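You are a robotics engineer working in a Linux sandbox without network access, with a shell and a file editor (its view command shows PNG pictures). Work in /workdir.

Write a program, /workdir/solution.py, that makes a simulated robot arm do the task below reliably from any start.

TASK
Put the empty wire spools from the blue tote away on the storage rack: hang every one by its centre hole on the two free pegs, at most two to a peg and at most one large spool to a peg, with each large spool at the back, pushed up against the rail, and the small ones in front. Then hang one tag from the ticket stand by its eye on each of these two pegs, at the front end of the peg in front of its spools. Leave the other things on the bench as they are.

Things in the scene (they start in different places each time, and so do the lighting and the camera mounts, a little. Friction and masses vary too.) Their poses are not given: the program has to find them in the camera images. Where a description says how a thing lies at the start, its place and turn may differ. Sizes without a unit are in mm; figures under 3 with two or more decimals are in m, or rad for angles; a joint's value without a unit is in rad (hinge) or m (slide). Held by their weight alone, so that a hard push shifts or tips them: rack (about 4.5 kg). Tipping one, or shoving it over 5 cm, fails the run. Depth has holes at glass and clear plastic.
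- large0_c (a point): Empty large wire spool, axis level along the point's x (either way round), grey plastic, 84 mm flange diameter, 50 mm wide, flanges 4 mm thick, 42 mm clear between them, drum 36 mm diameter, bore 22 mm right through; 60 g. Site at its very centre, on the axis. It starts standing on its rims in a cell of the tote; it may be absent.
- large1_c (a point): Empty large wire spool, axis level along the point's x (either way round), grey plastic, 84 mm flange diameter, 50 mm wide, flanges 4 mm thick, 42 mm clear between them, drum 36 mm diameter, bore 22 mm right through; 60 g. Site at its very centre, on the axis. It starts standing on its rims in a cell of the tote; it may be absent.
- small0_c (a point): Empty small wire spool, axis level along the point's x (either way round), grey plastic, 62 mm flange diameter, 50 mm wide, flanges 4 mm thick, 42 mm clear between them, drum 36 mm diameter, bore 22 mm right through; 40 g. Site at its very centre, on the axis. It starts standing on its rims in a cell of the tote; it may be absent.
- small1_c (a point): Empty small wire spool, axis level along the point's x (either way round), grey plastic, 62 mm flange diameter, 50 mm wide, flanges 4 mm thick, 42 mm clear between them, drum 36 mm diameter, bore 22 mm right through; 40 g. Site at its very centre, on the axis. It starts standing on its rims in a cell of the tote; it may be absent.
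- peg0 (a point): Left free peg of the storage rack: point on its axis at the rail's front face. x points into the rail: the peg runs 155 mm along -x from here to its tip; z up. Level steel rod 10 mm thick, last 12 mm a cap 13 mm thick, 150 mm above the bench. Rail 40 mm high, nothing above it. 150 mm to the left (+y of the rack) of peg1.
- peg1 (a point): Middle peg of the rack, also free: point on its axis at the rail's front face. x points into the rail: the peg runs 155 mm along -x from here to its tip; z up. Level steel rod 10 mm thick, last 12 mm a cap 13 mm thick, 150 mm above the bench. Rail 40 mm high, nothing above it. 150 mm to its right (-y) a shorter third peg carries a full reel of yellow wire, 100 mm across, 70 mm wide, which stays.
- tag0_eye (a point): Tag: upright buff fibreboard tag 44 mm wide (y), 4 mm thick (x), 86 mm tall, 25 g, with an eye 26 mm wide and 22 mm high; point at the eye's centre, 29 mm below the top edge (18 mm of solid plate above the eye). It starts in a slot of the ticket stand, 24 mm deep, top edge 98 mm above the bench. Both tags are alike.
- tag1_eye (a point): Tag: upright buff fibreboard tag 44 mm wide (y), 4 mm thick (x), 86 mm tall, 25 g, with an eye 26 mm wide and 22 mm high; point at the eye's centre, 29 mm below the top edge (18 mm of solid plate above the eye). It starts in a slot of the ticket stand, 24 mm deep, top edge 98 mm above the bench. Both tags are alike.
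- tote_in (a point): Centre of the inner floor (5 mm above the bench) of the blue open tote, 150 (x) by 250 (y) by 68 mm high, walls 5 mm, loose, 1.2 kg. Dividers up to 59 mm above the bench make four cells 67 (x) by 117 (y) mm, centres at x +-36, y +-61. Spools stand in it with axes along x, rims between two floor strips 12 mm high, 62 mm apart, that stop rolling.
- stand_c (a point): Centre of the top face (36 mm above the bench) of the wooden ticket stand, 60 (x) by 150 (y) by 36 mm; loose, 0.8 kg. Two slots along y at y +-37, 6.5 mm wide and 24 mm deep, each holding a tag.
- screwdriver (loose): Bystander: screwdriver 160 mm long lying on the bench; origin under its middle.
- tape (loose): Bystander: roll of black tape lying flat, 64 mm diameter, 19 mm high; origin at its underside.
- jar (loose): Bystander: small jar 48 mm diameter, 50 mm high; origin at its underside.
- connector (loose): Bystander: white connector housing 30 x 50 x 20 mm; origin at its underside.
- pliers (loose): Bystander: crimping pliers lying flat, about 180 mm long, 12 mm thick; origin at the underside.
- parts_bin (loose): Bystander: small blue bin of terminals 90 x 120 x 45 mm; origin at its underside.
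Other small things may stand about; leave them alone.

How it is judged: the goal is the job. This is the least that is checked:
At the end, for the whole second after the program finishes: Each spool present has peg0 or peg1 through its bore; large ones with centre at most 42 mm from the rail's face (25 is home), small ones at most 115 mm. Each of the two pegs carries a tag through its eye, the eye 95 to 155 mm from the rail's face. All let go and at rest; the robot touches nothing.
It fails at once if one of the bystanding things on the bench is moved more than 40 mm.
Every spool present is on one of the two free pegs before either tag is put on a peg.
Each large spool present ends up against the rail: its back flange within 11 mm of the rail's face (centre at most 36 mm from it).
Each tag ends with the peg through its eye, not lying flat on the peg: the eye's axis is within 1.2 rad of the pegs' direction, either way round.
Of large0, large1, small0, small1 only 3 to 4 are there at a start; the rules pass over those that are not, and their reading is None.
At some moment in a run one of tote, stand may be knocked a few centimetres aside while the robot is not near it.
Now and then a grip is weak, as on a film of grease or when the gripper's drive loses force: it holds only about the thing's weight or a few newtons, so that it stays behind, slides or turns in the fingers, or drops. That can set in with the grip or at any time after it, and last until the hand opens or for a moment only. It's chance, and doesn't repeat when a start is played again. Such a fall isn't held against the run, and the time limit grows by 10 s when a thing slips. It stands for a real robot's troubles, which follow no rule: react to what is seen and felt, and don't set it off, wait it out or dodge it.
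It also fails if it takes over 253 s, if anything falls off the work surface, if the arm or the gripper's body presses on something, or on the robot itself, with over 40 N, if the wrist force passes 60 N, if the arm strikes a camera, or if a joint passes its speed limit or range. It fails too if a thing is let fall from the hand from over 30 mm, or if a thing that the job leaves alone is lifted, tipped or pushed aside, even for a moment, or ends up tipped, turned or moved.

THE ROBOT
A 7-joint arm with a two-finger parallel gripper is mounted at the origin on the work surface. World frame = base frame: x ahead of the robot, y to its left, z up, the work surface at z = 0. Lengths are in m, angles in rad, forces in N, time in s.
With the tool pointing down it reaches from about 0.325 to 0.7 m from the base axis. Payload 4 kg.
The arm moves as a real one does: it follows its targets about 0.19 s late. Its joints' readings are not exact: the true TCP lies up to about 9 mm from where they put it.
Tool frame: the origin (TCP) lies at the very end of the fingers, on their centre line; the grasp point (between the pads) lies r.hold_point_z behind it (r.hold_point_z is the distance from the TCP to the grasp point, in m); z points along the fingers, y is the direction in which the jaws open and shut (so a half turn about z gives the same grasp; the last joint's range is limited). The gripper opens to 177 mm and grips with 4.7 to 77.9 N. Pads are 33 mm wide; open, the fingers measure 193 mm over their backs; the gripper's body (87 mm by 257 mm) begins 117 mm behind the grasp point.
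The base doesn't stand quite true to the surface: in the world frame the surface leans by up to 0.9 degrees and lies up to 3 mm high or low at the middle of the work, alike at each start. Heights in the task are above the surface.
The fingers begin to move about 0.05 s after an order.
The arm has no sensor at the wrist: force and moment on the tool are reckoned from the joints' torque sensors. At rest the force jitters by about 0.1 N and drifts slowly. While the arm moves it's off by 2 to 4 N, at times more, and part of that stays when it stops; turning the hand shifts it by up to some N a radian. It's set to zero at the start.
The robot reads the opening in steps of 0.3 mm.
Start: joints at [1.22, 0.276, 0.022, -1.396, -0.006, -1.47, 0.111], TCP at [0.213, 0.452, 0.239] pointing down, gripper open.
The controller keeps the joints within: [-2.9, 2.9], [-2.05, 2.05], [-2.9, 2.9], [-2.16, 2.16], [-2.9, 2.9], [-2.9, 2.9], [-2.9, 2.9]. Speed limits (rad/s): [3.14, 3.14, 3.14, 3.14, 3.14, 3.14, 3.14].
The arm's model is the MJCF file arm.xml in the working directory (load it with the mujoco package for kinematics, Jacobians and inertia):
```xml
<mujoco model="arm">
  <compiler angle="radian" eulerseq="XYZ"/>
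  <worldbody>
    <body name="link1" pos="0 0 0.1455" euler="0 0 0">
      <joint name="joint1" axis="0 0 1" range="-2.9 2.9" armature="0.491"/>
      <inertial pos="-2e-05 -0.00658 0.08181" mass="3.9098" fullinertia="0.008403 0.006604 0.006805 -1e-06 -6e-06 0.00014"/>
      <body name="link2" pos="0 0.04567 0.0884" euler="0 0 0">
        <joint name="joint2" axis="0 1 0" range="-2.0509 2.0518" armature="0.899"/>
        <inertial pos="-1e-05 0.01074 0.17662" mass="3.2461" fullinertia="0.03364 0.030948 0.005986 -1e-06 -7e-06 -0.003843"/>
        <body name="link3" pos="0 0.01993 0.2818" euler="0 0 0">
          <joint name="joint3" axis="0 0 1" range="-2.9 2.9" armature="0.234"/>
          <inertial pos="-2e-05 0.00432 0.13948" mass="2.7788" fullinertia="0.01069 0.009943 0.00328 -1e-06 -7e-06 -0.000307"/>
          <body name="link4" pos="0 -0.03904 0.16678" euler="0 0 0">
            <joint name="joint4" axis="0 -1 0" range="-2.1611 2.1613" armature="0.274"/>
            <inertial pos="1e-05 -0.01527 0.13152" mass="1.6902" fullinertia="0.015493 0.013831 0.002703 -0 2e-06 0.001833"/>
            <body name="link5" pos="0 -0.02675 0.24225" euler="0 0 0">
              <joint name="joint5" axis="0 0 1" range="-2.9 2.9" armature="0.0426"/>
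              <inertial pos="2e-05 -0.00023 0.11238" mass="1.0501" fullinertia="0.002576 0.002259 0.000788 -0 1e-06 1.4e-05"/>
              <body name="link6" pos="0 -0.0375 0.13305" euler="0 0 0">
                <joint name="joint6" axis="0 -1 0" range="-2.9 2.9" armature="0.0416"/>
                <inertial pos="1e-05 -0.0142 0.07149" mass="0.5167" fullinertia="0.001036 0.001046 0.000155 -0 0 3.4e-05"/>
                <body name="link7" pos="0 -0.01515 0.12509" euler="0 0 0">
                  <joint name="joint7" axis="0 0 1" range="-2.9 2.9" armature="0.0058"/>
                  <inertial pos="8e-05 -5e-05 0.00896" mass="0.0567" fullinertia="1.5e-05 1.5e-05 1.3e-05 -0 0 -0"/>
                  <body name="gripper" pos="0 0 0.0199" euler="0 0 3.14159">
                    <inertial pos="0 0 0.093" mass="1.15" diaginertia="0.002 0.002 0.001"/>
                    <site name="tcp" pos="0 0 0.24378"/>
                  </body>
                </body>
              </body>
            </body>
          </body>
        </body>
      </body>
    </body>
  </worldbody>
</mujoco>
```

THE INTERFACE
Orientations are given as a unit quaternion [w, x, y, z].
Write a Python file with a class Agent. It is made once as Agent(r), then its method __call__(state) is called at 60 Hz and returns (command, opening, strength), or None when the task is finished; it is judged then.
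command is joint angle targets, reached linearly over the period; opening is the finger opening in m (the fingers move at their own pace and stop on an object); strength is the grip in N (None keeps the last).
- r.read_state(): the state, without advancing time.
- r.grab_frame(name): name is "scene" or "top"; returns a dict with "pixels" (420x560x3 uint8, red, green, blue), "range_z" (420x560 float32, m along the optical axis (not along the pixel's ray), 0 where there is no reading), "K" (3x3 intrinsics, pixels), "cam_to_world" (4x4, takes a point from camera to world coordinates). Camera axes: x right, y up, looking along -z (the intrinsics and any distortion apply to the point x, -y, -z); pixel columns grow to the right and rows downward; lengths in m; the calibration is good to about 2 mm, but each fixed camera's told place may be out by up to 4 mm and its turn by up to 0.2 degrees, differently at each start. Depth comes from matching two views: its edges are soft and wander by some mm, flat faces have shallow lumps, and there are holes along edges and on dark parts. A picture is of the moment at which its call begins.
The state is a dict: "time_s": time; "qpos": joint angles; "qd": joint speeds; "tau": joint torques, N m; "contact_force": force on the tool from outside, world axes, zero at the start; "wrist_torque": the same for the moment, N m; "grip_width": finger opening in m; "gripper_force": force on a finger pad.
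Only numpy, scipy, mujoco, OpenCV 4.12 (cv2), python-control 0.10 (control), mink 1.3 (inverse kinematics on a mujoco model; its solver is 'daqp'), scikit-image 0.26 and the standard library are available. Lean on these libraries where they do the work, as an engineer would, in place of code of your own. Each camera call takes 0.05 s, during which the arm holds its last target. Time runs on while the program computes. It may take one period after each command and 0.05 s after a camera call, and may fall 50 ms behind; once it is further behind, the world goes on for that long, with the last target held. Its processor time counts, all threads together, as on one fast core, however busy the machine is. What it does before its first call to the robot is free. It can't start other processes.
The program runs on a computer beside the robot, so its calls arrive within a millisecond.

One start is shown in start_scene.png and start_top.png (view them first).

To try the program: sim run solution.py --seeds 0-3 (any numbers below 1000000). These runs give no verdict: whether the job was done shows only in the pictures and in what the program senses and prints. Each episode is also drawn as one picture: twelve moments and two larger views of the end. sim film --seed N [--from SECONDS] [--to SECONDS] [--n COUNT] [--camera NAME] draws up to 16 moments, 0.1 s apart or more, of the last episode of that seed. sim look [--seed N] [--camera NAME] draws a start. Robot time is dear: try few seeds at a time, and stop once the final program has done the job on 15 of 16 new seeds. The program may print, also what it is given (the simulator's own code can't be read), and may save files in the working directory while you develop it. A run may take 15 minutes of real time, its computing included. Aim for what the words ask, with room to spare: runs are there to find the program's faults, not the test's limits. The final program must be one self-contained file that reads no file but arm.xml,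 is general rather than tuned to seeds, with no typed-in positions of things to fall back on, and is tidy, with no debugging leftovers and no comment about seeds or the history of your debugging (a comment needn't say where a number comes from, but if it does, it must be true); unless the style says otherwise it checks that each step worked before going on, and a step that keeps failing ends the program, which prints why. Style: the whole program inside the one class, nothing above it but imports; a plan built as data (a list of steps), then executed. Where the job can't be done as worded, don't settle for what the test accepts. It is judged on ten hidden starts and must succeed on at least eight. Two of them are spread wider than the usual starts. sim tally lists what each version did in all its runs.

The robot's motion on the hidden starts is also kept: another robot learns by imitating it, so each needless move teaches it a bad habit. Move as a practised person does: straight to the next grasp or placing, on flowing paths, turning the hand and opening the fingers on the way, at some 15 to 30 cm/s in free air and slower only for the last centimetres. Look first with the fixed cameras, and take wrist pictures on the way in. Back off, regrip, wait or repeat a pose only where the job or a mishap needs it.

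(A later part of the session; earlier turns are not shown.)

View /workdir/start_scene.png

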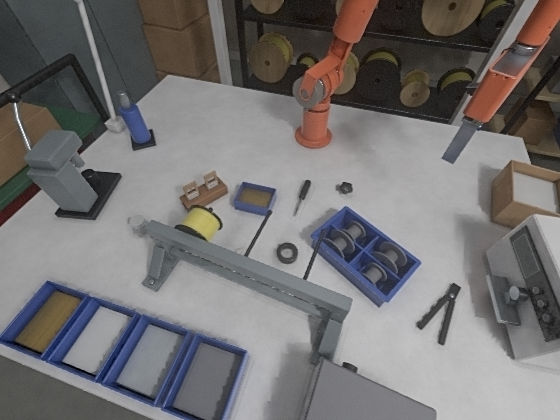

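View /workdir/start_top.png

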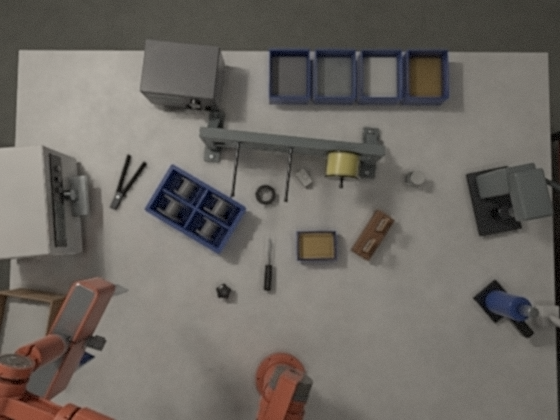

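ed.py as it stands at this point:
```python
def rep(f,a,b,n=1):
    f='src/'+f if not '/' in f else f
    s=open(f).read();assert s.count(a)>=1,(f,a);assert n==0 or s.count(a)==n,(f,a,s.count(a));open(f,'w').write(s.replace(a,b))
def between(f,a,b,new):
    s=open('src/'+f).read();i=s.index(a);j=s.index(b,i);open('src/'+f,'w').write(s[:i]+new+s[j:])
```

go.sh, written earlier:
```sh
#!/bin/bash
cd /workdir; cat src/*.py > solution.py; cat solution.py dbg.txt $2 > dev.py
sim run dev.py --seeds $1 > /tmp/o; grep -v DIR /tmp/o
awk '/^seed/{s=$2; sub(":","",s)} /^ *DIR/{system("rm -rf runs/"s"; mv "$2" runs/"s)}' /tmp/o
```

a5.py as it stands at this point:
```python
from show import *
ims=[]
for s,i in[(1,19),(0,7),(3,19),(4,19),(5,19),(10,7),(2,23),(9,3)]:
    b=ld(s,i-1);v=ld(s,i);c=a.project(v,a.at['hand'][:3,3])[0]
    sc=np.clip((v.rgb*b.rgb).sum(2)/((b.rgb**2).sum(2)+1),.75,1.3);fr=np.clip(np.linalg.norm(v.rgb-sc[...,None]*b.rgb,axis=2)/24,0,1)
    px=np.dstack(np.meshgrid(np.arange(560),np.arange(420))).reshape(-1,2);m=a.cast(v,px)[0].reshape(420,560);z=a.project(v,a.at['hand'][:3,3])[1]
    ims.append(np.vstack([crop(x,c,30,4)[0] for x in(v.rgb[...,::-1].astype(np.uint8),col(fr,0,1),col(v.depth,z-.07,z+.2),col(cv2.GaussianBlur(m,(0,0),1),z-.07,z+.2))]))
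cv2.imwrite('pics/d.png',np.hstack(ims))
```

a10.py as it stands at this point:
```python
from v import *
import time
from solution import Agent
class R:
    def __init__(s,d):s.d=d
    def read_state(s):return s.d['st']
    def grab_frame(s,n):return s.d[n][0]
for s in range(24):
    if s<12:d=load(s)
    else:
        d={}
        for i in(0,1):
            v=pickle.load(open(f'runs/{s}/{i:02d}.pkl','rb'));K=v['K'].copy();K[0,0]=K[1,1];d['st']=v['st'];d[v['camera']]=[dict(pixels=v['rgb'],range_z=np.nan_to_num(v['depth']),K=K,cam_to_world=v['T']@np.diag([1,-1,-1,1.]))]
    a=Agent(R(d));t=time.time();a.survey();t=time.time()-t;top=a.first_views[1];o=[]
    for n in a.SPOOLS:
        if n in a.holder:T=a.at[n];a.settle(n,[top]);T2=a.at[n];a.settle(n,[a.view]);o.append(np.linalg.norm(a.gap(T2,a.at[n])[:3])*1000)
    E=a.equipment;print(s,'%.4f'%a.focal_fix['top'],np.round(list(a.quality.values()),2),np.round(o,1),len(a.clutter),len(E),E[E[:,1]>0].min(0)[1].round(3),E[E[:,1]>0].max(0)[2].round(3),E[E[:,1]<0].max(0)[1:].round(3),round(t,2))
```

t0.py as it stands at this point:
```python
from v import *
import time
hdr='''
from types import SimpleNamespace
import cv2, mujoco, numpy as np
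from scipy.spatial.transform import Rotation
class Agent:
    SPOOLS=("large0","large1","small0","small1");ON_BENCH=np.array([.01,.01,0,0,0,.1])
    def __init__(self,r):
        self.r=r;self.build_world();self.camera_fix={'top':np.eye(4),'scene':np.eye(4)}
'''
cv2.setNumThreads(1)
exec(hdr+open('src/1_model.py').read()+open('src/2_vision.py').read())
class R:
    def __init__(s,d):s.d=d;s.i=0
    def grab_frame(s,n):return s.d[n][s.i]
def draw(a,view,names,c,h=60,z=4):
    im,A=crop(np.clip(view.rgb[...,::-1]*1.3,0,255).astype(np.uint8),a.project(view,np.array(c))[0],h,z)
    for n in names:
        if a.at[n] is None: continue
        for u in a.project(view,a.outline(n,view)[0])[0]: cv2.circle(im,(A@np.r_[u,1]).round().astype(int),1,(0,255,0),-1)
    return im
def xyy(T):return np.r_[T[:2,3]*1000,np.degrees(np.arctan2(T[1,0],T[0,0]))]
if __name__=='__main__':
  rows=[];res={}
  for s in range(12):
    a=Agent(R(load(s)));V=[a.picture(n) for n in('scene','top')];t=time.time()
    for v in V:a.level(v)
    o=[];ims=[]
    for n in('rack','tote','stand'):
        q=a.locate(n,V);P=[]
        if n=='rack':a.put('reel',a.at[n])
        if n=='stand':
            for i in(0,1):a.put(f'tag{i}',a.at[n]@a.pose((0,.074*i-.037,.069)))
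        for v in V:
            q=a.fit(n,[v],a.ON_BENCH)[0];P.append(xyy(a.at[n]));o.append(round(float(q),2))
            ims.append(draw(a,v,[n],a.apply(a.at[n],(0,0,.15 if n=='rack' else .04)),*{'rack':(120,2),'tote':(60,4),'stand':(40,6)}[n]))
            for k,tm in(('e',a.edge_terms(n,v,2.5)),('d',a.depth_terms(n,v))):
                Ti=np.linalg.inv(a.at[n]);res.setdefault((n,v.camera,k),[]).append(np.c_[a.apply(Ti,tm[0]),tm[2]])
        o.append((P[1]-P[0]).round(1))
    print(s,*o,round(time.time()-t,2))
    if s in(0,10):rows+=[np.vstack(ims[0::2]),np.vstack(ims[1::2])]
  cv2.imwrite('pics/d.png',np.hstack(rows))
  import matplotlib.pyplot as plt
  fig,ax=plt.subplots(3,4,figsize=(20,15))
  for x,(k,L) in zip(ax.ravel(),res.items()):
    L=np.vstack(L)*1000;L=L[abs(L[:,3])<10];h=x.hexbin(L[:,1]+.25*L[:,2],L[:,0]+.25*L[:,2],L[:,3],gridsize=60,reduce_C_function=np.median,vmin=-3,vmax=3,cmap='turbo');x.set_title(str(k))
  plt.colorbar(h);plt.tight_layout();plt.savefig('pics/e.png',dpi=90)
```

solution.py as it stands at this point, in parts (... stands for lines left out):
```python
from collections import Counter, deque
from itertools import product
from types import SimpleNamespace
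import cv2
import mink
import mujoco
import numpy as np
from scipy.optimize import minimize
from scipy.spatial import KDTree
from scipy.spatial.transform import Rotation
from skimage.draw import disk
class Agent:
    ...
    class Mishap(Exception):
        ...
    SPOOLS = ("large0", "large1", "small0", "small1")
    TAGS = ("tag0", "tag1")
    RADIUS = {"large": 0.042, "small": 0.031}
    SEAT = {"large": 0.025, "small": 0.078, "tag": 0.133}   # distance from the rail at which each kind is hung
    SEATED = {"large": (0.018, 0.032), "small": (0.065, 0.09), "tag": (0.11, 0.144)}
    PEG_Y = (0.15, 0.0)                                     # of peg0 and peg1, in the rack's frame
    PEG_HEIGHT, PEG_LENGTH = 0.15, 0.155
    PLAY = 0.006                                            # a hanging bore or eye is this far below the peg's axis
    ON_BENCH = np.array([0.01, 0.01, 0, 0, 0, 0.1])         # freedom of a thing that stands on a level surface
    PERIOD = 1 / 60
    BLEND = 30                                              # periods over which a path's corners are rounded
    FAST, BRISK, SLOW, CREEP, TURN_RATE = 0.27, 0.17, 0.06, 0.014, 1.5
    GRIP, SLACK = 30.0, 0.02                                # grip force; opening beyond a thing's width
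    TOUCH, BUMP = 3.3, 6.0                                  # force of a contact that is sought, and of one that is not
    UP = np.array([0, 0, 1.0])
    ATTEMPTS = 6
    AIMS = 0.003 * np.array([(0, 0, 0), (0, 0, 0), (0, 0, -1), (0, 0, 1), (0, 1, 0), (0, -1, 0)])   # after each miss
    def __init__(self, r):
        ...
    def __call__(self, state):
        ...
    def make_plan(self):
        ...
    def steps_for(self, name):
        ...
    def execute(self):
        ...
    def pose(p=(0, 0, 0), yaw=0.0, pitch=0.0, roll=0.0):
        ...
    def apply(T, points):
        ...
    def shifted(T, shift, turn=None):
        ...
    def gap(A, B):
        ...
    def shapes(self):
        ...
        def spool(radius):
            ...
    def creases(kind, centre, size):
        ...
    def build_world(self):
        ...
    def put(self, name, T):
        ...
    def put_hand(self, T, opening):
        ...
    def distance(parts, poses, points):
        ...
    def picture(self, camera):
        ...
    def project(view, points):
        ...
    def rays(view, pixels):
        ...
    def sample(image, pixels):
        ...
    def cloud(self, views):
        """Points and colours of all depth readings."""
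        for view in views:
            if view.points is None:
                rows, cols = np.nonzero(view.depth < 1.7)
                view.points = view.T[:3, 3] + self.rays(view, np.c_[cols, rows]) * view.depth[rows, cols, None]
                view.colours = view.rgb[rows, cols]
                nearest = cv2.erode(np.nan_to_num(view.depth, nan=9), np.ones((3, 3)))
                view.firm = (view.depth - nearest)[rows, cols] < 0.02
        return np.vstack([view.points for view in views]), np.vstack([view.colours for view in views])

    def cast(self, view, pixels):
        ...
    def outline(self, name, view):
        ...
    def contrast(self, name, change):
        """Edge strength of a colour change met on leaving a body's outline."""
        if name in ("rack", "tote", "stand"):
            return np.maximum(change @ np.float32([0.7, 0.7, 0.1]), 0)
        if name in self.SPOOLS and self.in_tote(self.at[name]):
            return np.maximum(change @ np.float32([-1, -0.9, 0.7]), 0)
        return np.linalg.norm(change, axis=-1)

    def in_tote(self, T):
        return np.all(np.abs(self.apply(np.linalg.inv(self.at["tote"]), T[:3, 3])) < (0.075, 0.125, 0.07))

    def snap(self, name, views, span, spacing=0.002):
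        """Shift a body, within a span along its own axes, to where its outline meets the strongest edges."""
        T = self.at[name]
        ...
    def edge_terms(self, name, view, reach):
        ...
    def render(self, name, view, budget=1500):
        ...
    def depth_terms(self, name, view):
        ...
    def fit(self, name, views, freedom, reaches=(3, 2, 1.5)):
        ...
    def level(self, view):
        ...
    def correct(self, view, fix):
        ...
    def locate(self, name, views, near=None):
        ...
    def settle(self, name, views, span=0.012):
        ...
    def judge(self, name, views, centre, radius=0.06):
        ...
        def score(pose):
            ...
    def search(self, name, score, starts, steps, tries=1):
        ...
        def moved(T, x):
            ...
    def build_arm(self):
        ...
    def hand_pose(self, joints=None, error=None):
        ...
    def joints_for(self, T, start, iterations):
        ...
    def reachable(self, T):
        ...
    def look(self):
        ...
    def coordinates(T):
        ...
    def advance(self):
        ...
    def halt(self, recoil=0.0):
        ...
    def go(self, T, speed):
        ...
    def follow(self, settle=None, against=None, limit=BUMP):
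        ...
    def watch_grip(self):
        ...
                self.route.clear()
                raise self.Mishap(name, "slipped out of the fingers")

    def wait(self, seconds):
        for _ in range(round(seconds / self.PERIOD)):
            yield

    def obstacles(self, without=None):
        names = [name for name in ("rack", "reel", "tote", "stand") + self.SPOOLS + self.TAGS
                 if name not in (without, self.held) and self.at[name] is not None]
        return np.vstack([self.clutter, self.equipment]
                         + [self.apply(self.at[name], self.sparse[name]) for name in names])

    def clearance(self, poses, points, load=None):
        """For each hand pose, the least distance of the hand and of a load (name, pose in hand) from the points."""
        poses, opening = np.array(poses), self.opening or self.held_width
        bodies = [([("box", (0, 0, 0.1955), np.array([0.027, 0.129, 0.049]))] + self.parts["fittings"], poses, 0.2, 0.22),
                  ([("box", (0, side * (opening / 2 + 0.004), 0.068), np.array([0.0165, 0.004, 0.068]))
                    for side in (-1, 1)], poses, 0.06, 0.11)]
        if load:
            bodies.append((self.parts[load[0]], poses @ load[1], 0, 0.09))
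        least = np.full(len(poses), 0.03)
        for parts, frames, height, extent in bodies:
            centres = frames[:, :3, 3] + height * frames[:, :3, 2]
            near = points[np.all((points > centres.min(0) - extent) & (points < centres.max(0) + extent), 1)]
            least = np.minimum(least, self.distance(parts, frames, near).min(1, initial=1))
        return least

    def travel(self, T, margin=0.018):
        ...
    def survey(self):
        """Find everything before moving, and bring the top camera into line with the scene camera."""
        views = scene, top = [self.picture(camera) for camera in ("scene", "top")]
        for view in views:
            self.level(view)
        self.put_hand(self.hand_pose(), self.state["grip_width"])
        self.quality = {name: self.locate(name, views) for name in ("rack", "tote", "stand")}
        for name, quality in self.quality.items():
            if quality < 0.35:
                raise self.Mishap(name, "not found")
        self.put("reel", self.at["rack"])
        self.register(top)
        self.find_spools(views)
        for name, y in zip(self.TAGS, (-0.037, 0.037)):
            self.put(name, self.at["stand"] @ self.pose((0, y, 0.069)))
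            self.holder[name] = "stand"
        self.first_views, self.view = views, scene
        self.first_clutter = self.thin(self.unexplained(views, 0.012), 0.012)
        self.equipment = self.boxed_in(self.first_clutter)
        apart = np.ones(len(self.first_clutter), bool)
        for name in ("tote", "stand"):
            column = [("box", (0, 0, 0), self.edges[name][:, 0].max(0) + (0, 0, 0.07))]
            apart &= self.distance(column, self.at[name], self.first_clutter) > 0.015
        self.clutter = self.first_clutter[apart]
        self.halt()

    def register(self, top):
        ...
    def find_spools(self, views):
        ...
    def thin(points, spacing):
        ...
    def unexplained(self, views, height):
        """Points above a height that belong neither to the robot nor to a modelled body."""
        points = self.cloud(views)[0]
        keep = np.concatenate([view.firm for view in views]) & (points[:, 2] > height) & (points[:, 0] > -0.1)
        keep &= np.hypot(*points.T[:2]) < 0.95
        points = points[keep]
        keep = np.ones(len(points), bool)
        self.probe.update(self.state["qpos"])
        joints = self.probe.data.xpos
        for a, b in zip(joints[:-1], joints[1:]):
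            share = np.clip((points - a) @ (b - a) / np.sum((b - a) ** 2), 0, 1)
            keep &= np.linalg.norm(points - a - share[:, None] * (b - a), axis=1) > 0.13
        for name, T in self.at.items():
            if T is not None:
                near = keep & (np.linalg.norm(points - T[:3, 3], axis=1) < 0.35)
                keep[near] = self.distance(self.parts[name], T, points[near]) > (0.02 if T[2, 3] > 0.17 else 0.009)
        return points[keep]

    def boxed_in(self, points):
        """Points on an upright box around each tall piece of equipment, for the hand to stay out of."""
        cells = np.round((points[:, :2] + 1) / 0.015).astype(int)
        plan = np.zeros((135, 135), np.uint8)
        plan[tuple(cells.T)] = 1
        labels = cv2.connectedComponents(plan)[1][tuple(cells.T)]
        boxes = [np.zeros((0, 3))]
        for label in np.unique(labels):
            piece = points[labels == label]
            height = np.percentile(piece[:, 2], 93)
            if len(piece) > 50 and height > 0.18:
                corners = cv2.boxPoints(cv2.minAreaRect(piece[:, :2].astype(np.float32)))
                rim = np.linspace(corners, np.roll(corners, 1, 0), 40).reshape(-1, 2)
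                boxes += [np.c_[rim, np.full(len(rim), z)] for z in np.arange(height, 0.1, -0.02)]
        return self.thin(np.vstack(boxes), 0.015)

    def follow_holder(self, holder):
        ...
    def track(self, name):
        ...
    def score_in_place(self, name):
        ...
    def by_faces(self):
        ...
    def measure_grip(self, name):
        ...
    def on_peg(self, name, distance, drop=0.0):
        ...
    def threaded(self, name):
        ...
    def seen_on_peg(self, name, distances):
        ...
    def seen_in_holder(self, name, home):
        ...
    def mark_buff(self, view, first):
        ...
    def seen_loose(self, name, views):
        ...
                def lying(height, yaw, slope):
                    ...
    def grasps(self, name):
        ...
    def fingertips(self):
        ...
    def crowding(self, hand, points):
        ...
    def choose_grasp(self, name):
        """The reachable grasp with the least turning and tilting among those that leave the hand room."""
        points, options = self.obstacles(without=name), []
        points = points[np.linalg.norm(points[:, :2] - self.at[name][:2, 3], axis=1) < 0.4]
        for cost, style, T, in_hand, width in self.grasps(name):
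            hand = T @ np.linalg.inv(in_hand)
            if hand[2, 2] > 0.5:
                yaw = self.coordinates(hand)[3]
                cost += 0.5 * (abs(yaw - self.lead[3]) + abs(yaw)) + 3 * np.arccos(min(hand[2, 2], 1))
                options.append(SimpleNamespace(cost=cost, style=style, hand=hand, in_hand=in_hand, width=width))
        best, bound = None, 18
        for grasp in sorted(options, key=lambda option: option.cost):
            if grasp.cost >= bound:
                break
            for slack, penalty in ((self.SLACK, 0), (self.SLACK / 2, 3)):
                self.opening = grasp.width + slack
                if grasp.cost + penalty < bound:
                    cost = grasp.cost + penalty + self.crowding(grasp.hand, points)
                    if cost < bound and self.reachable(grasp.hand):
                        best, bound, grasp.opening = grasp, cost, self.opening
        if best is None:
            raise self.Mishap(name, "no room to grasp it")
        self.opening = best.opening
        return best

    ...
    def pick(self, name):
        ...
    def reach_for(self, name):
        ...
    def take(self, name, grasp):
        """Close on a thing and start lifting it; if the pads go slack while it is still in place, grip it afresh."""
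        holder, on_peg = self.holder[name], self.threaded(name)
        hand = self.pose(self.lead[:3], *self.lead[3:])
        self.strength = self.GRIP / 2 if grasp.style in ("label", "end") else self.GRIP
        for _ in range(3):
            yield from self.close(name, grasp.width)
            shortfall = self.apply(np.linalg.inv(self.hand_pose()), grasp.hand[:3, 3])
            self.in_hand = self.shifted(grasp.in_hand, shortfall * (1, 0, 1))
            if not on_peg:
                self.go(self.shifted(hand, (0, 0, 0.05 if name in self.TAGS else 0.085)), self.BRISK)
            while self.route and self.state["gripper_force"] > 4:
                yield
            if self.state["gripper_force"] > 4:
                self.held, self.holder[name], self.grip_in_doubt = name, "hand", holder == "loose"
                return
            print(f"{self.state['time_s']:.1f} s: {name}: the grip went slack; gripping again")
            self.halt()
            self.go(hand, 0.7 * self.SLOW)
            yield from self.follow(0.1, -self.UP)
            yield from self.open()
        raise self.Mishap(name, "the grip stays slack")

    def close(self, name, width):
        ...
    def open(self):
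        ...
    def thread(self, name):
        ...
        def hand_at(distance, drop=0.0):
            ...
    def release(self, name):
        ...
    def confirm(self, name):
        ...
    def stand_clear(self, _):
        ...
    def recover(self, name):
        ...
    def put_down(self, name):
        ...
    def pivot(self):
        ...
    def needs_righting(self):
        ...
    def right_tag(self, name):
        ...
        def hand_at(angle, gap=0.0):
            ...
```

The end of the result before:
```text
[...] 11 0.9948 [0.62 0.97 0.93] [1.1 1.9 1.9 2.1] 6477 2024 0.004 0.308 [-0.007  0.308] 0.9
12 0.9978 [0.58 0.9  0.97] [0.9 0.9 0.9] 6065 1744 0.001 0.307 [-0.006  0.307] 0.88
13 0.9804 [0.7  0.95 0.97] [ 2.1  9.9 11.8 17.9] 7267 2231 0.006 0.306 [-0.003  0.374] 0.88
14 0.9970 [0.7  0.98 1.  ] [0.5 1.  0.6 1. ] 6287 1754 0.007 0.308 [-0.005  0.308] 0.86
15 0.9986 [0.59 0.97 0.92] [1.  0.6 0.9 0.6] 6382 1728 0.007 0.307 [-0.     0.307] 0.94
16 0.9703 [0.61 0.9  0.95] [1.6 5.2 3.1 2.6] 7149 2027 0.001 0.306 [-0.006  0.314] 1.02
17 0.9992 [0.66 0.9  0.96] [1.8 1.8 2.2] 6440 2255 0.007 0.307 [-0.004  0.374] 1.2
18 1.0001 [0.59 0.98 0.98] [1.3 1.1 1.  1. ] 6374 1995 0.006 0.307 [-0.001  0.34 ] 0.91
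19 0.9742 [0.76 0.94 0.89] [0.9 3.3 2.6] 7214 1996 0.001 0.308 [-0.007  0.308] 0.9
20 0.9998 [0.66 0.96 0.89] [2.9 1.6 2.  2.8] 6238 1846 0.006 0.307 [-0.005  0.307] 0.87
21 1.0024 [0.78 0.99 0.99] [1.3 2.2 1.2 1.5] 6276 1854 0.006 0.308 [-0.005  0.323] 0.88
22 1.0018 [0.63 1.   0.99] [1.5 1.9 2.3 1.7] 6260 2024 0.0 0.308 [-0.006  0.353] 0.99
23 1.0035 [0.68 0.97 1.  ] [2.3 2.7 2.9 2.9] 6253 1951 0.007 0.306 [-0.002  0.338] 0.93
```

```bash
cd /workdir; sed -e 's/in range(24)/in (13,16,19,0)/' -e 's/^import time/import time,matplotlib.pyplot as plt;fig,ax=plt.subplots(2,4,figsize=(20,12));ax=iter(ax.T)/' a10.py > a11.py; cat >> a11.py <<'E'
    x=next(ax);x[0].scatter(a.clutter[:,0],a.clutter[:,1],c=a.clutter[:,2],s=3,vmin=0,vmax=.4,cmap='turbo');x[0].plot(E[:,0],E[:,1],'k.',ms=1)
    x[1].imshow(top.rgb.astype(np.uint8).transpose(1,0,2))
    for n in('tote','stand','rack'):u=a.project(top,a.outline(n,top)[0])[0];x[1].plot(u[:,1],u[:,0],',',c='lime')
    x[1].set_xlim(100,330);x[1].set_ylim(90,450)
    if s:print(v['K'],top.T[:3,3])
plt.tight_layout();plt.savefig('pics/d.png',dpi=95)
E
python a11.py
```

View /workdir/pics/d.png

```text
13 0.9804 [0.7  0.95 0.97] [ 2.1  9.9 11.8 17.9] 7267 2231 0.006 0.306 [-0.003  0.374] 0.89
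[[430.974    0.     277.5652]
 [  0.     432.9831 214.4058]
 [  0.       0.       1.    ]] [0.4279 0.0063 1.3512]
16 0.9703 [0.61 0.9  0.95] [1.6 5.2 3.1 2.6] 7149 2027 0.001 0.306 [-0.006  0.314] 0.88
[[420.0166   0.     277.5652]
 [  0.     432.9831 214.4058]
 [  0.       0.       1.    ]] [ 0.4098 -0.0258  1.3489]
19 0.9742 [0.76 0.94 0.89] [0.9 3.3 2.6] 7214 1996 0.001 0.308 [-0.007  0.308] 0.88
[[432.2439   0.     277.5652]
 [  0.     432.9831 214.4058]
 [  0.       0.       1.    ]] [ 0.4243 -0.0154  1.3534]
0 0.9967 [0.74 0.99 0.91] [0.9 0.3 1.1 0.5] 6197 1813 0.006 0.307 [-0.005  0.307] 0.85
```

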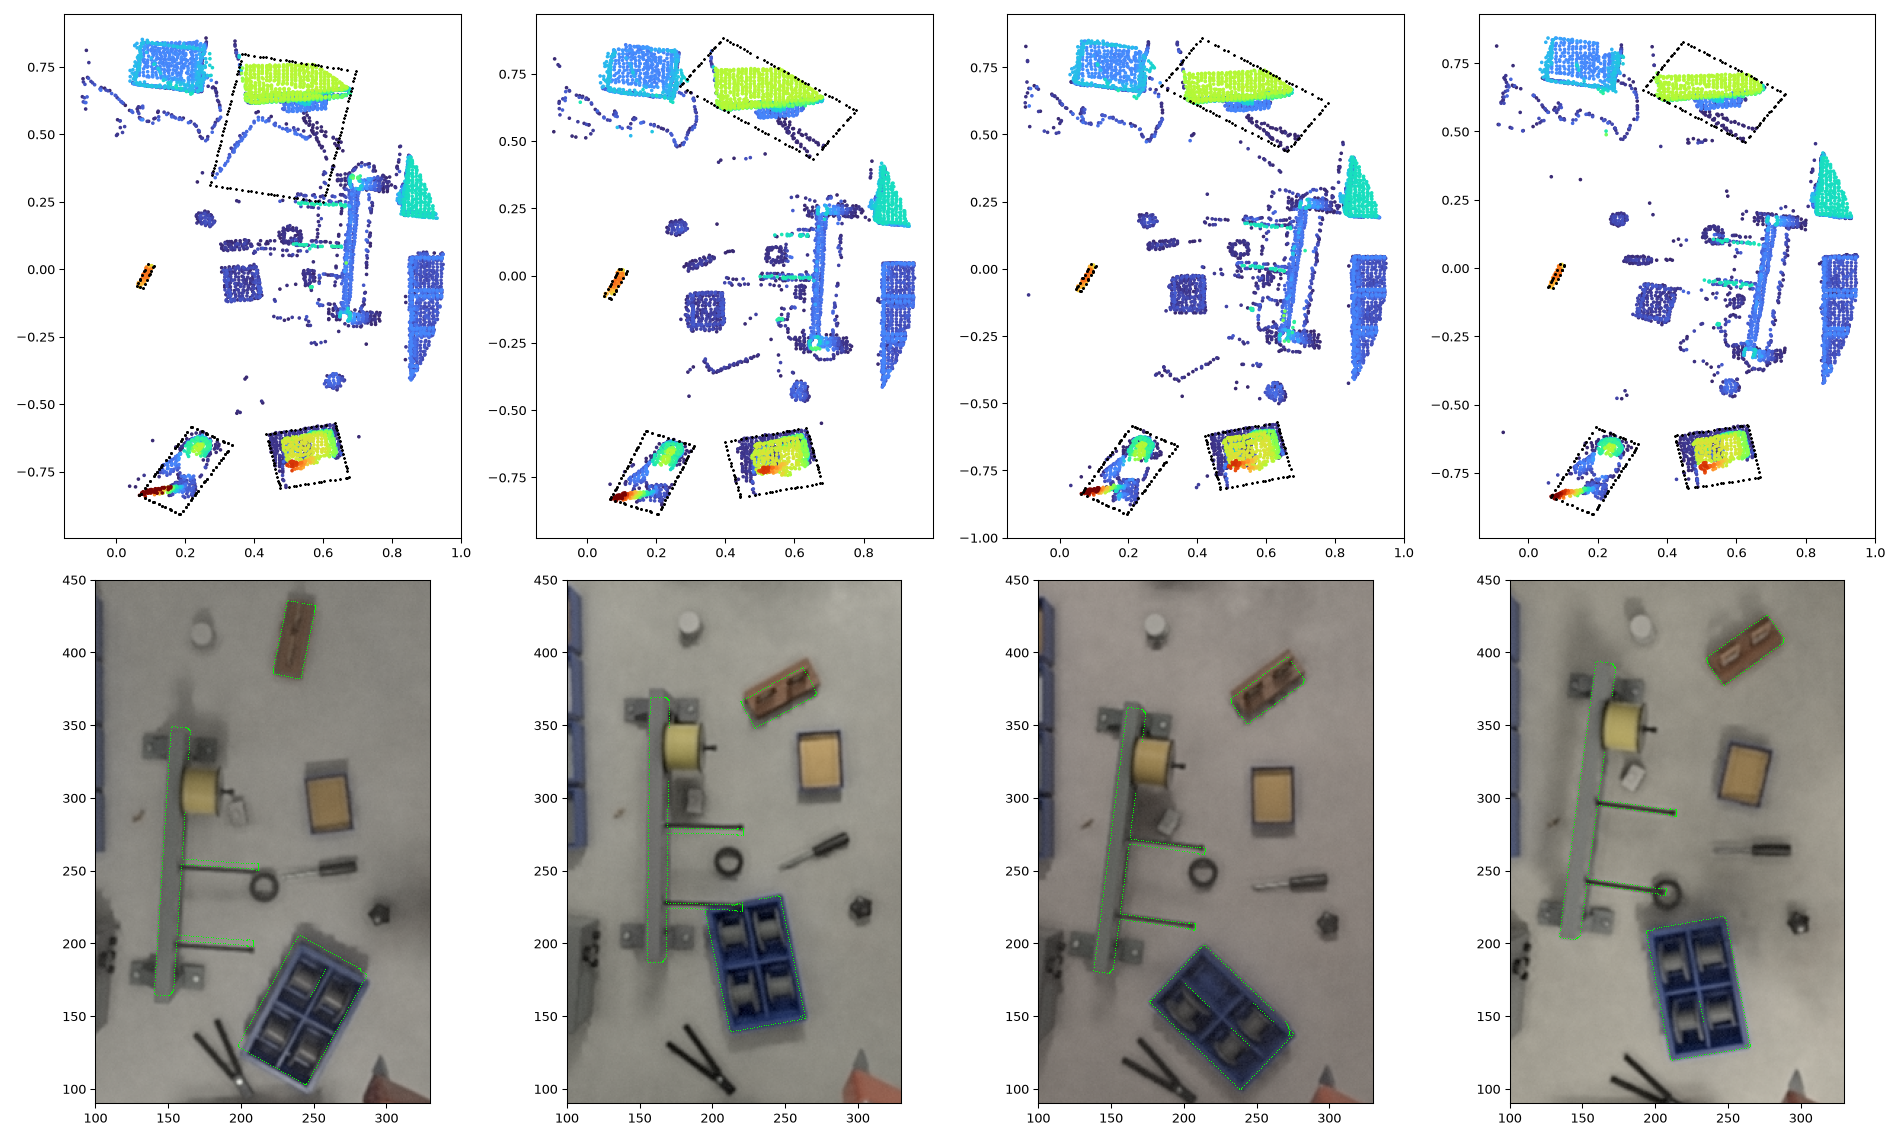

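```bash
cd /workdir; python - <<'E'
from ed import *
between('2_vision.py','        if name in ("rack", "tote", "stand"):\n            return np.max','    def in_tote','''        weights = {"rack": (0.7, 0.7, 0.1), "tote": (1.3, 0.8, -1.8), "stand": (-2.2, 0.6, 1.9)}.get(name)
        if name in self.SPOOLS and self.in_tote(self.at[name]):
            weights = (-1, -0.9, 0.7)
        return np.maximum(change @ np.float32(weights), 0) if weights else np.linalg.norm(change, axis=-1)

''')
rep('2_vision.py','''met on leaving a body's outline."""''','''met on leaving a body's outline; hue, where there is one, ignores shadows."""''')
rep('2_vision.py',"nan=9), np.ones((3, 3)))","nan=9), np.ones((5, 5)))");rep('2_vision.py',"[rows, cols] < 0.02","[rows, cols] < 0.03")
f='4_task.py'
rep(f,"keep &= np.hypot(*points.T[:2]) < 0.95","keep &= np.abs(np.hypot(*points.T[:2]) - 0.575) < 0.375")
between(f,"        cells = np.round((points","                corners = cv2",'''        tall, points = points[points[:, 2] > 0.16], points[points[:, 2] > 0.018]
        cells = np.round((tall[:, :2] + 1) / 0.02).astype(int)
        plan = np.zeros((101, 101), np.uint8)
        plan[tuple(cells.T)] = 1
        labels = cv2.connectedComponents(plan)[1][tuple(cells.T)]
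        boxes = [np.zeros((0, 3))]
        for label in np.unique(labels):
            top = tall[labels == label]
            if len(top) > 30:
                piece, height = points[KDTree(top[:, :2]).query(points[:, :2])[0] < 0.05], np.percentile(top[:, 2], 80)
''')
E
cat src/*.py > solution.py; python a10.py; python a11.py >/dev/null
```

View /workdir/pics/d.png

```text
0 0.9978 [0.74 0.99 0.96] [0.8 0.3 1.2 0.4] 5709 1311 0.579 0.211 [-0.555  0.364] 1.05
1 0.9964 [0.68 0.98 0.96] [1.  0.6 0.6 0. ] 5977 1371 0.579 0.211 [-0.572  0.376] 1.1
2 0.9971 [0.78 0.98 1.  ] [0.9 0.6 0.3 0.9] 5634 1371 0.583 0.211 [-0.573  0.386] 0.94
3 1.0084 [0.62 0.98 0.85] [1.1 0.4 0.9 0.2] 6009 1431 0.573 0.211 [-0.555  0.38 ] 0.98
4 1.0030 [0.68 0.99 0.96] [1.3 0.4 0.4] 5894 1448 0.581 0.211 [-0.555  0.422] 1.03
5 0.9985 [0.68 0.98 0.94] [1.3 2.  1.6 2.1] 5737 1461 0.569 0.211 [-0.573  0.353] 1.03
6 1.0010 [0.61 0.97 0.99] [1.  1.9 2.4] 5701 1425 0.576 0.211 [-0.565  0.376] 0.92
7 1.0008 [0.65 0.99 1.  ] [2.2 0.6 1.5 2. ] 5845 1326 0.569 0.212 [-0.568  0.376] 0.91
8 0.9975 [0.64 0.97 0.98] [0.5 1.8 1.5 1.2] 5629 1518 0.579 0.211 [-0.573  0.436] 1.14
9 0.9979 [0.77 1.   0.95] [0.7 1.9 1.7 1.9] 5783 1378 0.581 0.211 [-0.569  0.374] 0.93
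10 1.0041 [0.67 0.88 1.  ] [0.9 1.1 0.9 0.4] 5738 1330 0.578 0.211 [-0.554  0.351] 1.02
11 0.9968 [0.62 1.   0.99] [1.4 0.9 1.2 1.8] 5960 1451 0.579 0.211 [-0.577  0.366] 0.93
12 0.9986 [0.58 0.96 1.  ] [0.1 0.5 0.5] 5586 1405 0.562 0.211 [-0.57   0.372] 0.89
13 1.0007 [0.7  0.97 0.98] [16.9  1.7 18.   2.6] 6007 1504 0.583 0.211 [-0.571  0.441] 0.9
14 0.9972 [0.7  0.99 0.98] [0.7 1.1 0.5 1.1] 5782 1352 0.584 0.211 [-0.561  0.365] 0.99
15 0.9993 [0.59 0.98 0.92] [1.2 0.8 1.1 0.8] 5903 1394 0.556 0.211 [-0.573  0.364] 0.9
16 1.0030 [0.61 0.96 0.97] [1.8 1.4 1.7 2.1] 5897 1504 0.567 0.211 [-0.566  0.385] 0.93
17 1.0028 [0.66 0.96 0.98] [1.9 2.3 1.5] 5905 1492 0.566 0.211 [-0.572  0.408] 0.91
18 1.0026 [0.59 0.97 0.96] [1.8 1.  1.1 1.3] 5922 1434 0.583 0.212 [-0.569  0.39 ] 0.89
19 1.0006 [0.76 0.97 0.95] [0.7 0.3 0.9] 5967 1530 0.584 0.211 [-0.563  0.408] 0.88
20 1.0037 [0.66 0.99 0.96] [1.4 1.9 0.8 1.9] 5728 1471 0.553 0.211 [-0.572  0.375] 0.89
21 1.0016 [0.78 0.99 0.97] [1.1 2.1 0.7 1. ] 5689 1376 0.563 0.211 [-0.574  0.377] 0.88
22 1.0026 [0.63 1.   0.91] [1.  1.6 2.2 1.2] 5751 1427 0.582 0.211 [-0.565  0.411] 0.89
23 1.0024 [0.68 0.97 1.  ] [2.3 3.  3.1 3.2] 5776 1481 0.573 0.211 [-0.57  0.41] 0.89
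```

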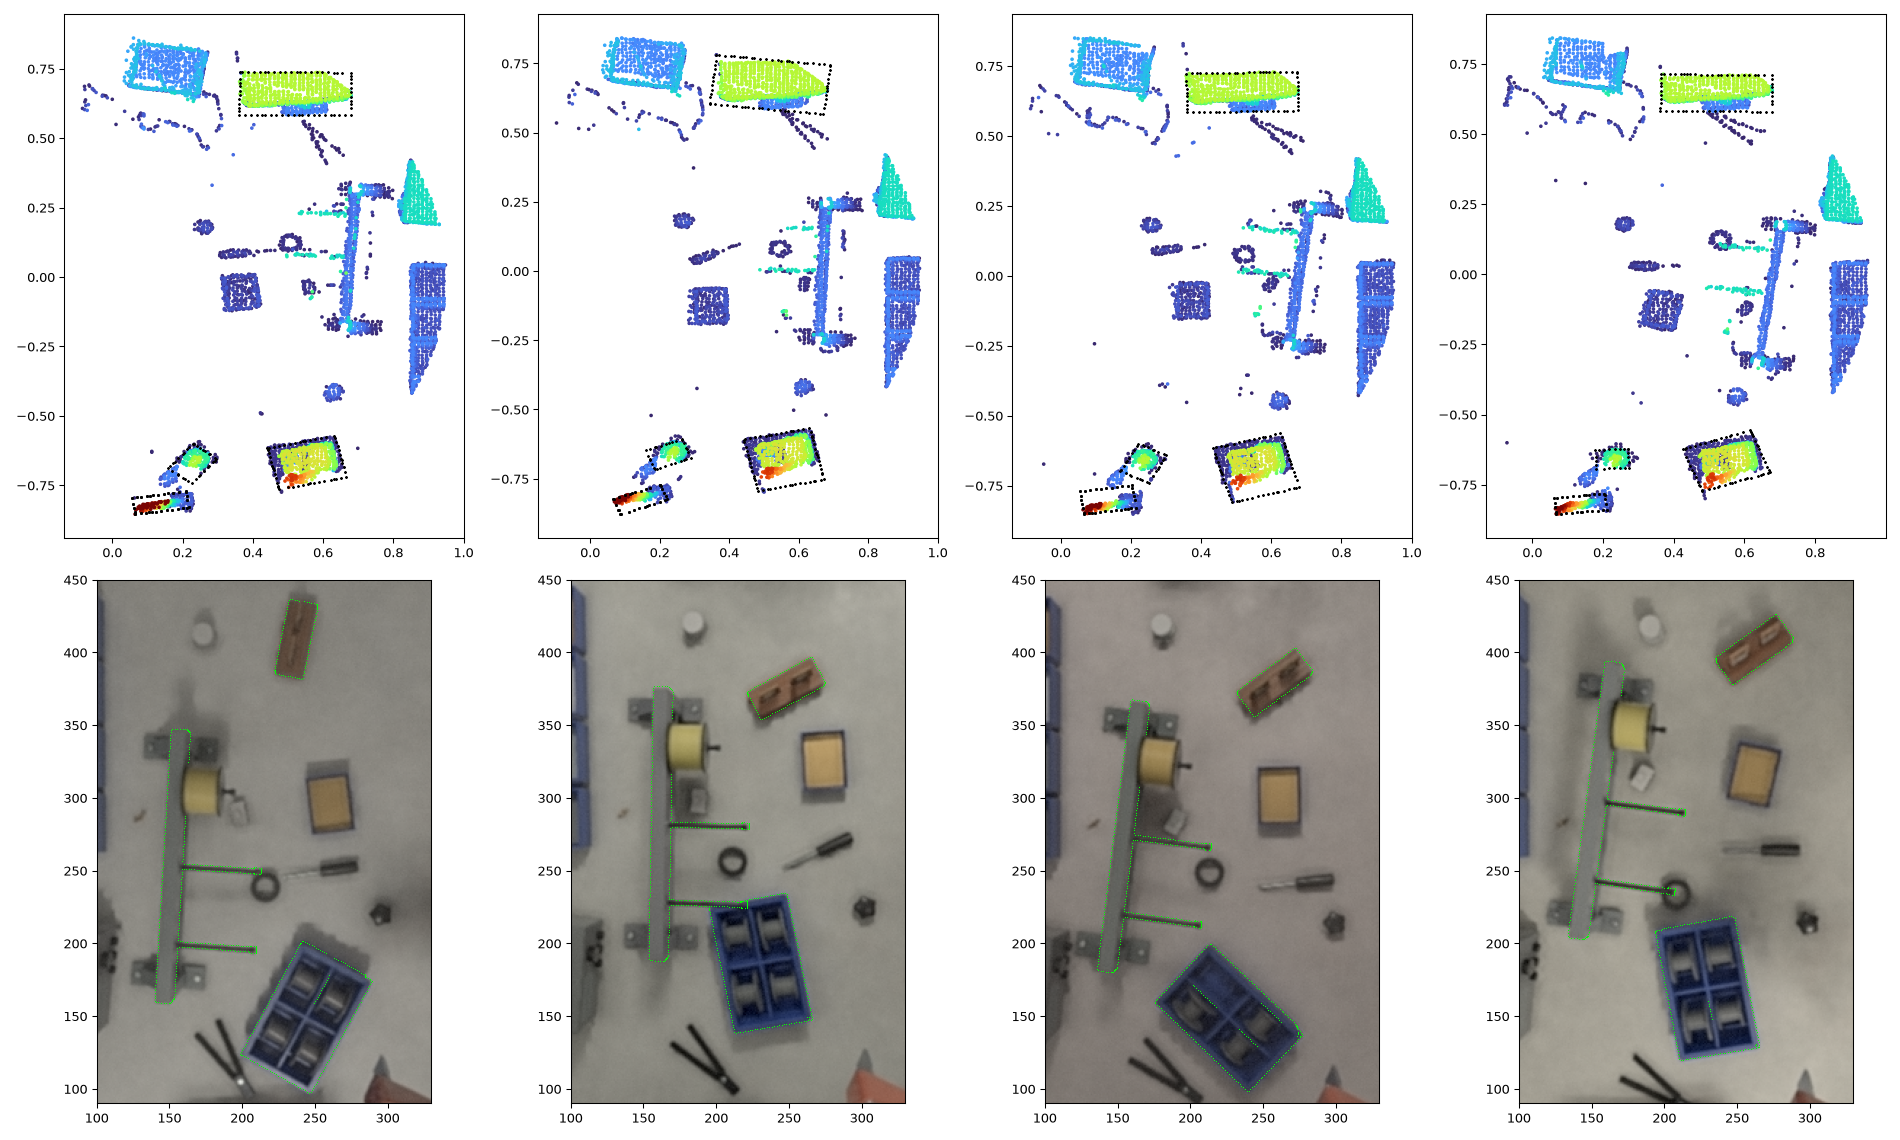

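```bash
cd /workdir; python - <<'E'
from ed import *
rep('2_vision.py',"(-1, -0.9, 0.7)","(-1.1, -0.9, 1.3)")
f='4_task.py'
between(f,"        apart = np.ones","        self.halt()","");rep(f,"        self.first_clutter = self.thin","        self.clutter = self.first_clutter = self.thin")
rep(f,"keep[near] = self.distance(self.parts[name], T, points[near]) > (0.02 if T[2, 3] > 0.17 else 0.009)","blur = 0.025 if name == \"rack\" or T[2, 3] > 0.12 else 0.009\n                keep[near] = self.distance(self.parts[name], T, points[near]) > blur")
between('3_motion.py',"    def obstacles(","    def clearance(",'''    def obstacles(self, target=None):
        """Points on all but the held thing and a target. Low clutter cannot be in the way inside the tote or stand."""
        names = [name for name in ("rack", "reel", "tote", "stand") + self.SPOOLS + self.TAGS
                 if name not in (target, self.held) and self.at[name] is not None]
        floor = 0.11 if self.holder.get(target) in ("tote", "stand") else 0
        return np.vstack([self.clutter[self.clutter[:, 2] > floor], self.equipment]
                         + [self.apply(self.at[name], self.sparse[name]) for name in names])

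''')
rep('5_act.py',"obstacles(without=name)","obstacles(name)")
E
cat src/*.py > solution.py; python a10.py | cut -c1-55 | paste - -; ./go.sh 13,15,16,10,8,1 | grep -v drawn; for s in 13 15 16 10 8 1; do echo == $s; grep -E "grasp|travel|NO|grip tag" runs/$s/txt | sed 's/  */ /g' | head -30; done
```

```text
0 0.9978 [0.74 0.99 0.96] [0.8 0.3 1.2 0.6] 5742 1311 0	1 0.9964 [0.68 0.98 0.96] [0.9 0.5 0.4 0.1] 6029 1371 0
2 0.9971 [0.78 0.98 1.  ] [1.  0.8 0.7 0.9] 5671 1371 0	3 1.0084 [0.62 0.98 0.85] [1.1 0.5 1.1 0.2] 6050 1431 0
4 1.0030 [0.68 0.99 0.96] [1.1 0.1 0.7] 5911 1448 0.581	5 0.9985 [0.68 0.98 0.94] [1.3 2.  1.6 2.1] 5807 1461 0
6 1.0010 [0.61 0.97 0.99] [0.9 1.7 2.3] 5756 1425 0.576	7 1.0008 [0.65 0.99 1.  ] [2.3 0.5 1.9 1.7] 5851 1326 0
8 0.9975 [0.64 0.97 0.98] [0.5 1.9 1.5 1.2] 5648 1518 0	9 0.9979 [0.77 1.   0.95] [0.7 1.8 1.9 2. ] 5838 1378 0
10 1.0041 [0.67 0.88 1.  ] [0.8 1.1 1.  0.4] 5778 1330 	11 0.9968 [0.62 1.   0.99] [1.3 0.8 1.2 1.3] 6007 1451 
12 0.9986 [0.58 0.96 1.  ] [0.2 0.5 0.3] 5635 1405 0.56	13 1.0007 [0.7  0.97 0.98] [16.   1.7 17.8  2.8] 6056 1
14 0.9972 [0.7  0.99 0.98] [0.5 1.1 0.8 1.2] 5819 1352 	15 0.9993 [0.59 0.98 0.92] [1.  0.7 1.2 0.7] 5933 1394 
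16 1.0030 [0.61 0.96 0.97] [1.8 1.4 1.6 2. ] 5946 1504 	17 1.0028 [0.66 0.96 0.98] [2.3 2.2 1.7] 5977 1492 0.56
18 1.0026 [0.59 0.97 0.96] [1.5 1.  1.1 1.4] 5980 1434 	19 1.0006 [0.76 0.97 0.95] [0.7 0.4 1.2] 6000 1530 0.58
20 1.0037 [0.66 0.99 0.96] [1.2 2.1 0.8 2. ] 5770 1471 	21 1.0016 [0.78 0.99 0.97] [1.2 2.3 0.9 1.1] 5733 1376 
22 1.0026 [0.63 1.   0.91] [0.5 1.4 1.9 1.6] 5790 1427 	23 1.0024 [0.68 0.97 1.  ] [2.4 3.1 3.2 3.2] 5827 1481 
seed 13: ran (58.03 s, 1.43 s of it while the program computed)
  peaks (forces smoothed over 0.04 s; joint_speed as a share of its limit): {'wrist_N': 9.93, 'joint_speed': 0.38}
  printed:
    All spools and both tags are seen hanging on their pegs.
seed 15: stopped at 38.95 s: the force at the wrist passed 60 N (38.95 s, 1.12 s of it while the program computed)
  peaks (forces smoothed over 0.04 s; joint_speed as a share of its limit): {'wrist_N': 62.24, 'joint_speed': 0.5}
  printed:
seed 16: ran (55.48 s, 1.51 s of it while the program computed)
  peaks (forces smoothed over 0.04 s; joint_speed as a share of its limit): {'wrist_N': 5.65, 'joint_speed': 0.24}
  printed:
    All spools and both tags are seen hanging on their pegs.
seed 10: ran (57.66 s, 1.69 s of it while the program computed)
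  peaks (forces smoothed over 0.04 s; joint_speed as a share of its limit): {'wrist_N': 5.4, 'joint_speed': 0.64}
  printed:
    All spools and both tags are seen hanging on their pegs.
seed 8: ran (54.56 s, 1.32 s of it while the program computed)
  peaks (forces smoothed over 0.04 s; joint_speed as a share of its limit): {'wrist_N': 6.14, 'joint_speed': 0.6}
  printed:
    23.9 s: large0: the grip went slack; gripping again
    All spools and both tags are seen hanging on their pegs.
seed 1: ran (57.57 s, 0.93 s of it while the program computed)
  peaks (forces smoothed over 0.04 s; joint_speed as a share of its limit): {'wrist_N': 6.08, 'joint_speed': 0.56}
  printed:
    All spools and both tags are seen hanging on their pegs.
6 run
== 13
0.00 grasp large1 drum [ 366.2 347.3 34. -523.4 0. 0. ] 1.1
0.00 travel [ 366. 347. 132. -523.]
5.15 travel [439. 85. 137. -71.]
9.70 grasp small1 drum [ 426.2 312.1 23. -497. 0. 0. ] 0.5
9.70 travel [ 574. 143. 208. -200.] [ 426. 312. 132. -497.]
14.65 travel [439. 85. 137. -71.]
18.27 grasp large0 drum [ 420.1 458.9 34.1 -497.4 0. 150. ] 0.9
18.27 travel [ 464. 335. 178. -369.] [ 413. 446. 131. -497.]
23.30 travel [450. 235. 137. -71.]
27.74 grasp small0 drum [ 484.2 422. 23. -508.9 0. 0. ] 0.5
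27.74 travel [ 599. 280. 207. -204.] [ 484. 422. 132. -509.]
32.46 travel [449. 235. 137. -71.]
35.96 grasp tag1 edges [ 444.3 -363.9 61. -212. 0. 0. ] 0.2
35.96 travel [ 490. -187. 186. -169.] [ 444. -364. 143. -212.]
41.27 travel [ 419. -228. 120. -170.] [460. 83. 142. -71.]
43.42 grip tag1 11.1 [-0.1 0. 7.9 0. 0. 0. ] -> [-0.1 0. 0. 0. 6.7 0. ]
45.24 grasp tag0 edges [ 428.8 -436.2 61. -212. 0. 0. ] 0.2
45.24 travel [ 429. -436. 143. -212.]
50.17 travel [ 429. -436. 161. -212.] [471. 233. 142. -71.]
53.47 grip tag0 10.5 [-0.1 0. 7.9 0. 0. 0. ] -> [1.8 0. 0. 0. 5.3 0. ]
== 15
0.00 grasp large1 drum [ 429.7 243.4 34. -100.1 0. 0. ] 0.7
0.00 travel [ 430. 243. 132. -100.]
5.22 travel [419. 33. 137. -84.]
9.58 grasp small1 drum [ 503.9 234.4 28.1 -97.9 0. -150. ] 1.0
9.58 travel [539. 179. 243. -95.] [505. 250. 131. -98.]
14.48 travel [444. 239. 138. -97.] [419. 33. 142. -84.]
18.27 grasp large0 drum [ 448.7 364.5 34. -109.8 0. 0. ] 0.1
18.27 travel [ 483. 261. 180. -102.] [ 449. 364. 132. -110.]
23.15 travel [431. 182. 137. -84.]
27.35 grasp small0 drum [522.1 357.1 23. -79.1 0. 0. ] 0.0
27.35 travel [598. 223. 207. -81.] [522. 357. 132. -79.]
31.93 travel [431. 182. 137. -84.]
35.45 grasp tag1 faces [ 551. -463.2 83. 1477.2 0. 0. ] 8.5
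35.45 travel [ 559. -273. 227. 1009.] [ 551. -463. 165. 1477.]
== 16
0.00 grasp large1 drum [459.4 222.3 34. 216.8 0. 0. ] 0.6
0.00 travel [459. 222. 132. 217.]
5.34 travel [420. 160. 124. 138.] [429. 10. 137. -42.]
9.96 grasp small0 drum [536. 234.7 28. 170.2 0. 0. ] 0.7
9.96 travel [564. 165. 244. 107.] [536. 235. 132. 170.]
14.88 travel [394. 172. 122. 104.] [431. 10. 142. -42.]
18.84 grasp large0 drum [516.4 356.3 34. 171.2 0. 0. ] 0.2
18.84 travel [534. 250. 180. 107.] [516. 356. 132. 171.]
23.69 travel [437. 160. 137. -42.]
28.09 grasp small1 drum [438.7 343.8 23. 155.2 0. 0. ] 0.2
28.09 travel [577. 209. 207. 17.] [439. 344. 132. 155.]
32.88 travel [437. 160. 137. -42.]
36.34 grasp tag1 edges [ 458.7 -259.8 61. -1106.8 0. 0. ] 1.1
36.34 travel [ 496. -136. 186. -787.] [ 459. -260. 143. -1107.]
41.00 travel [452. 9. 142. -42.]
42.48 grip tag1 9.5 [0. 0. 7.9 0. 0. 0. ] -> [0.6 0. 0. 0. 4.8 0. ]
44.30 grasp tag0 edges [ 392.5 -292.9 61. -1106.8 0. 0. ] 1.1
44.30 travel [ 393. -293. 143. -1107.]
48.50 travel [458. 159. 142. -42.]
50.67 grip tag0 13.8 [-0. 0. 7.9 0. 0. 0. ] -> [ 0.8 0. 0. 0. -30.6 0. ]
52.39 grip tag0 4.3 [ 0.8 0. 7.9 0. -30.6 0. ] -> [ -2.3 0. -3.2 0. 126.6 0. ]
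== 10
0.00 grasp large0 drum [ 522.2 282.7 34. 1627.4 0. 0. ] 1.1
0.00 travel [ 522. 283. 132. 1627.]
5.41 travel [ 430. 208. 124. 1104.] [ 416. 13. 137. -100.]
10.31 grasp small1 drum [ 521.9 212.7 28. -1527. 0. 0. ] 2.0
10.31 travel [584. -4. 229. -95.] [ 492. 216. 157. -1527.] [ 522. 213. 132. -1527.]
15.31 travel [ 412. 224. 138. -1526.] [ 415. 13. 142. -100.]
19.53 grasp large1 drum [ 433.8 272.9 34. -1544.1 0. 0. ] 1.5
19.53 travel [ 472. 191. 180. -1110.] [ 434. 273. 132. -1544.]
24.20 travel [ 430. 162. 137. -100.]
28.68 grasp small0 drum [ 429.1 209.1 23. -1596.5 0. 0. ] 1.5
28.68 travel [ 489. 189. 178. -1149.] [ 429. 209. 132. -1597.]
33.45 travel [ 430. 162. 137. -100.]
37.20 grasp tag1 edges [ 366.1 -319.5 61. -1016.1 0. 0. ] 1.0
37.20 travel [ 429. -179. 186. -741.] [ 366. -319. 143. -1016.]
42.17 travel [ 436. 11. 142. -100.]
43.90 grip tag1 11.3 [-0.1 0. 7.9 0. 0. 0. ] -> [-1.4 0. 0. 0. 15.1 0. ]
45.75 grasp tag0 edges [ 303.2 -358.4 61. -1016.1 0. 0. ] 1.0
45.75 travel [ 303. -358. 143. -1016.]
50.28 travel [ 451. 160. 142. -100.]
52.75 grip tag0 11.9 [-0. 0. 7.9 0. 0. 0. ] -> [ -1.7 0. -2.4 0. -30.6 0. ]
54.53 grip tag0 5.6 [ -1.7 0. 5.5 0. -30.6 0. ] -> [ 0.5 0. 0. 0. -35.6 0. ]
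== 8
0.00 grasp large1 drum [ 542.3 288.5 34. -685.2 0. 0. ] 1.3
0.00 travel [ 542. 289. 132. -685.]
5.58 travel [ 396. 178. 149. -452.] [419. -50. 137. 80.]
10.85 grasp small1 drum [ 463.4 194.4 23. -672.1 0. 0. ] 0.7
10.85 travel [ 510. 126. 203. -446.] [ 463. 194. 132. -672.]
15.72 travel [ 420. 119. 117. -449.] [420. -50. 137. 80.]
19.45 grasp large0 drum [ 404.3 240.1 34. -660.8 0. 0. ] 0.7
19.45 travel [ 453. 156. 178. -438.] [ 404. 240. 132. -661.]
25.48 travel [408. 99. 137. 80.]
29.55 grasp small0 drum [ 480. 335.5 23. -650.9 0. 0. ] 0.7
29.55 travel [ 568. 182. 207. -140.] [ 480. 335. 132. -651.]
34.23 travel [408. 99. 137. 80.]
37.93 grasp tag1 edges [ 399.7 -130.6 61. -88.3 0. 0. ] 0.1
37.93 travel [477. 36. 185. 30.] [ 400. -131. 143. -88.]
42.10 travel [441. -48. 142. 80.]
42.93 grip tag1 9.7 [-0.1 0. 7.9 0. 0. 0. ] -> [1. 0. 0. 0. 4.9 0. ]
44.73 grasp tag0 edges [ 393.2 -204.3 61. -88.3 0. 0. ] 0.1
44.73 travel [ 393. -204. 143. -88.]
48.48 travel [429. 101. 142. 80.]
50.10 grip tag0 11.6 [-0.1 0. 7.9 0. 0. 0. ] -> [0.3 0. 0. 0. 7.8 0. ]
== 1
0.00 grasp large1 drum [496.6 317.8 34. 267.1 0. 0. ] 0.6
0.00 travel [497. 318. 132. 267.]
5.01 travel [420. 194. 125. 223.] [440. -70. 137. 126.]
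10.21 grasp small1 drum [429.5 298.3 23. 299.4 0. 0. ] 0.2
10.21 travel [576. 58. 207. 177.] [430. 298. 132. 299.]
15.44 travel [441. -70. 137. 126.]
19.59 grasp large0 drum [395.5 418.8 34. 257.9 0. 0. ] 0.2
19.59 travel [395. 419. 132. 258.]
24.98 travel [421. 79. 137. 126.]
29.86 grasp small0 drum [468.6 437.5 23. 255.2 0. 0. ] 0.2
29.86 travel [574. 204. 207. 164.] [469. 437. 132. 255.]
34.94 travel [422. 79. 137. 126.]
39.06 grasp tag1 edges [ 288.5 -268. 61. 1240. 0. 0. ] 1.2
39.06 travel [ 289. -268. 143. 1240.]
43.95 travel [461. -67. 142. 126.]
45.42 grip tag1 12.1 [0.1 0. 7.9 0. 0. 0. ] -> [ 5.8 0. 0. 0. 81.6 0. ]
47.20 grasp tag0 edges [ 358.5 -292. 61. 1240. 0. 0. ] 1.2
47.20 travel [ 359. -292. 143. 1240.]
51.27 travel [443. 82. 142. 126.]
53.17 grip tag0 11.2 [-0.2 0. 7.9 0. 0. 0. ] -> [ 5. 0. 0. 0. 101.9 0. ]
```

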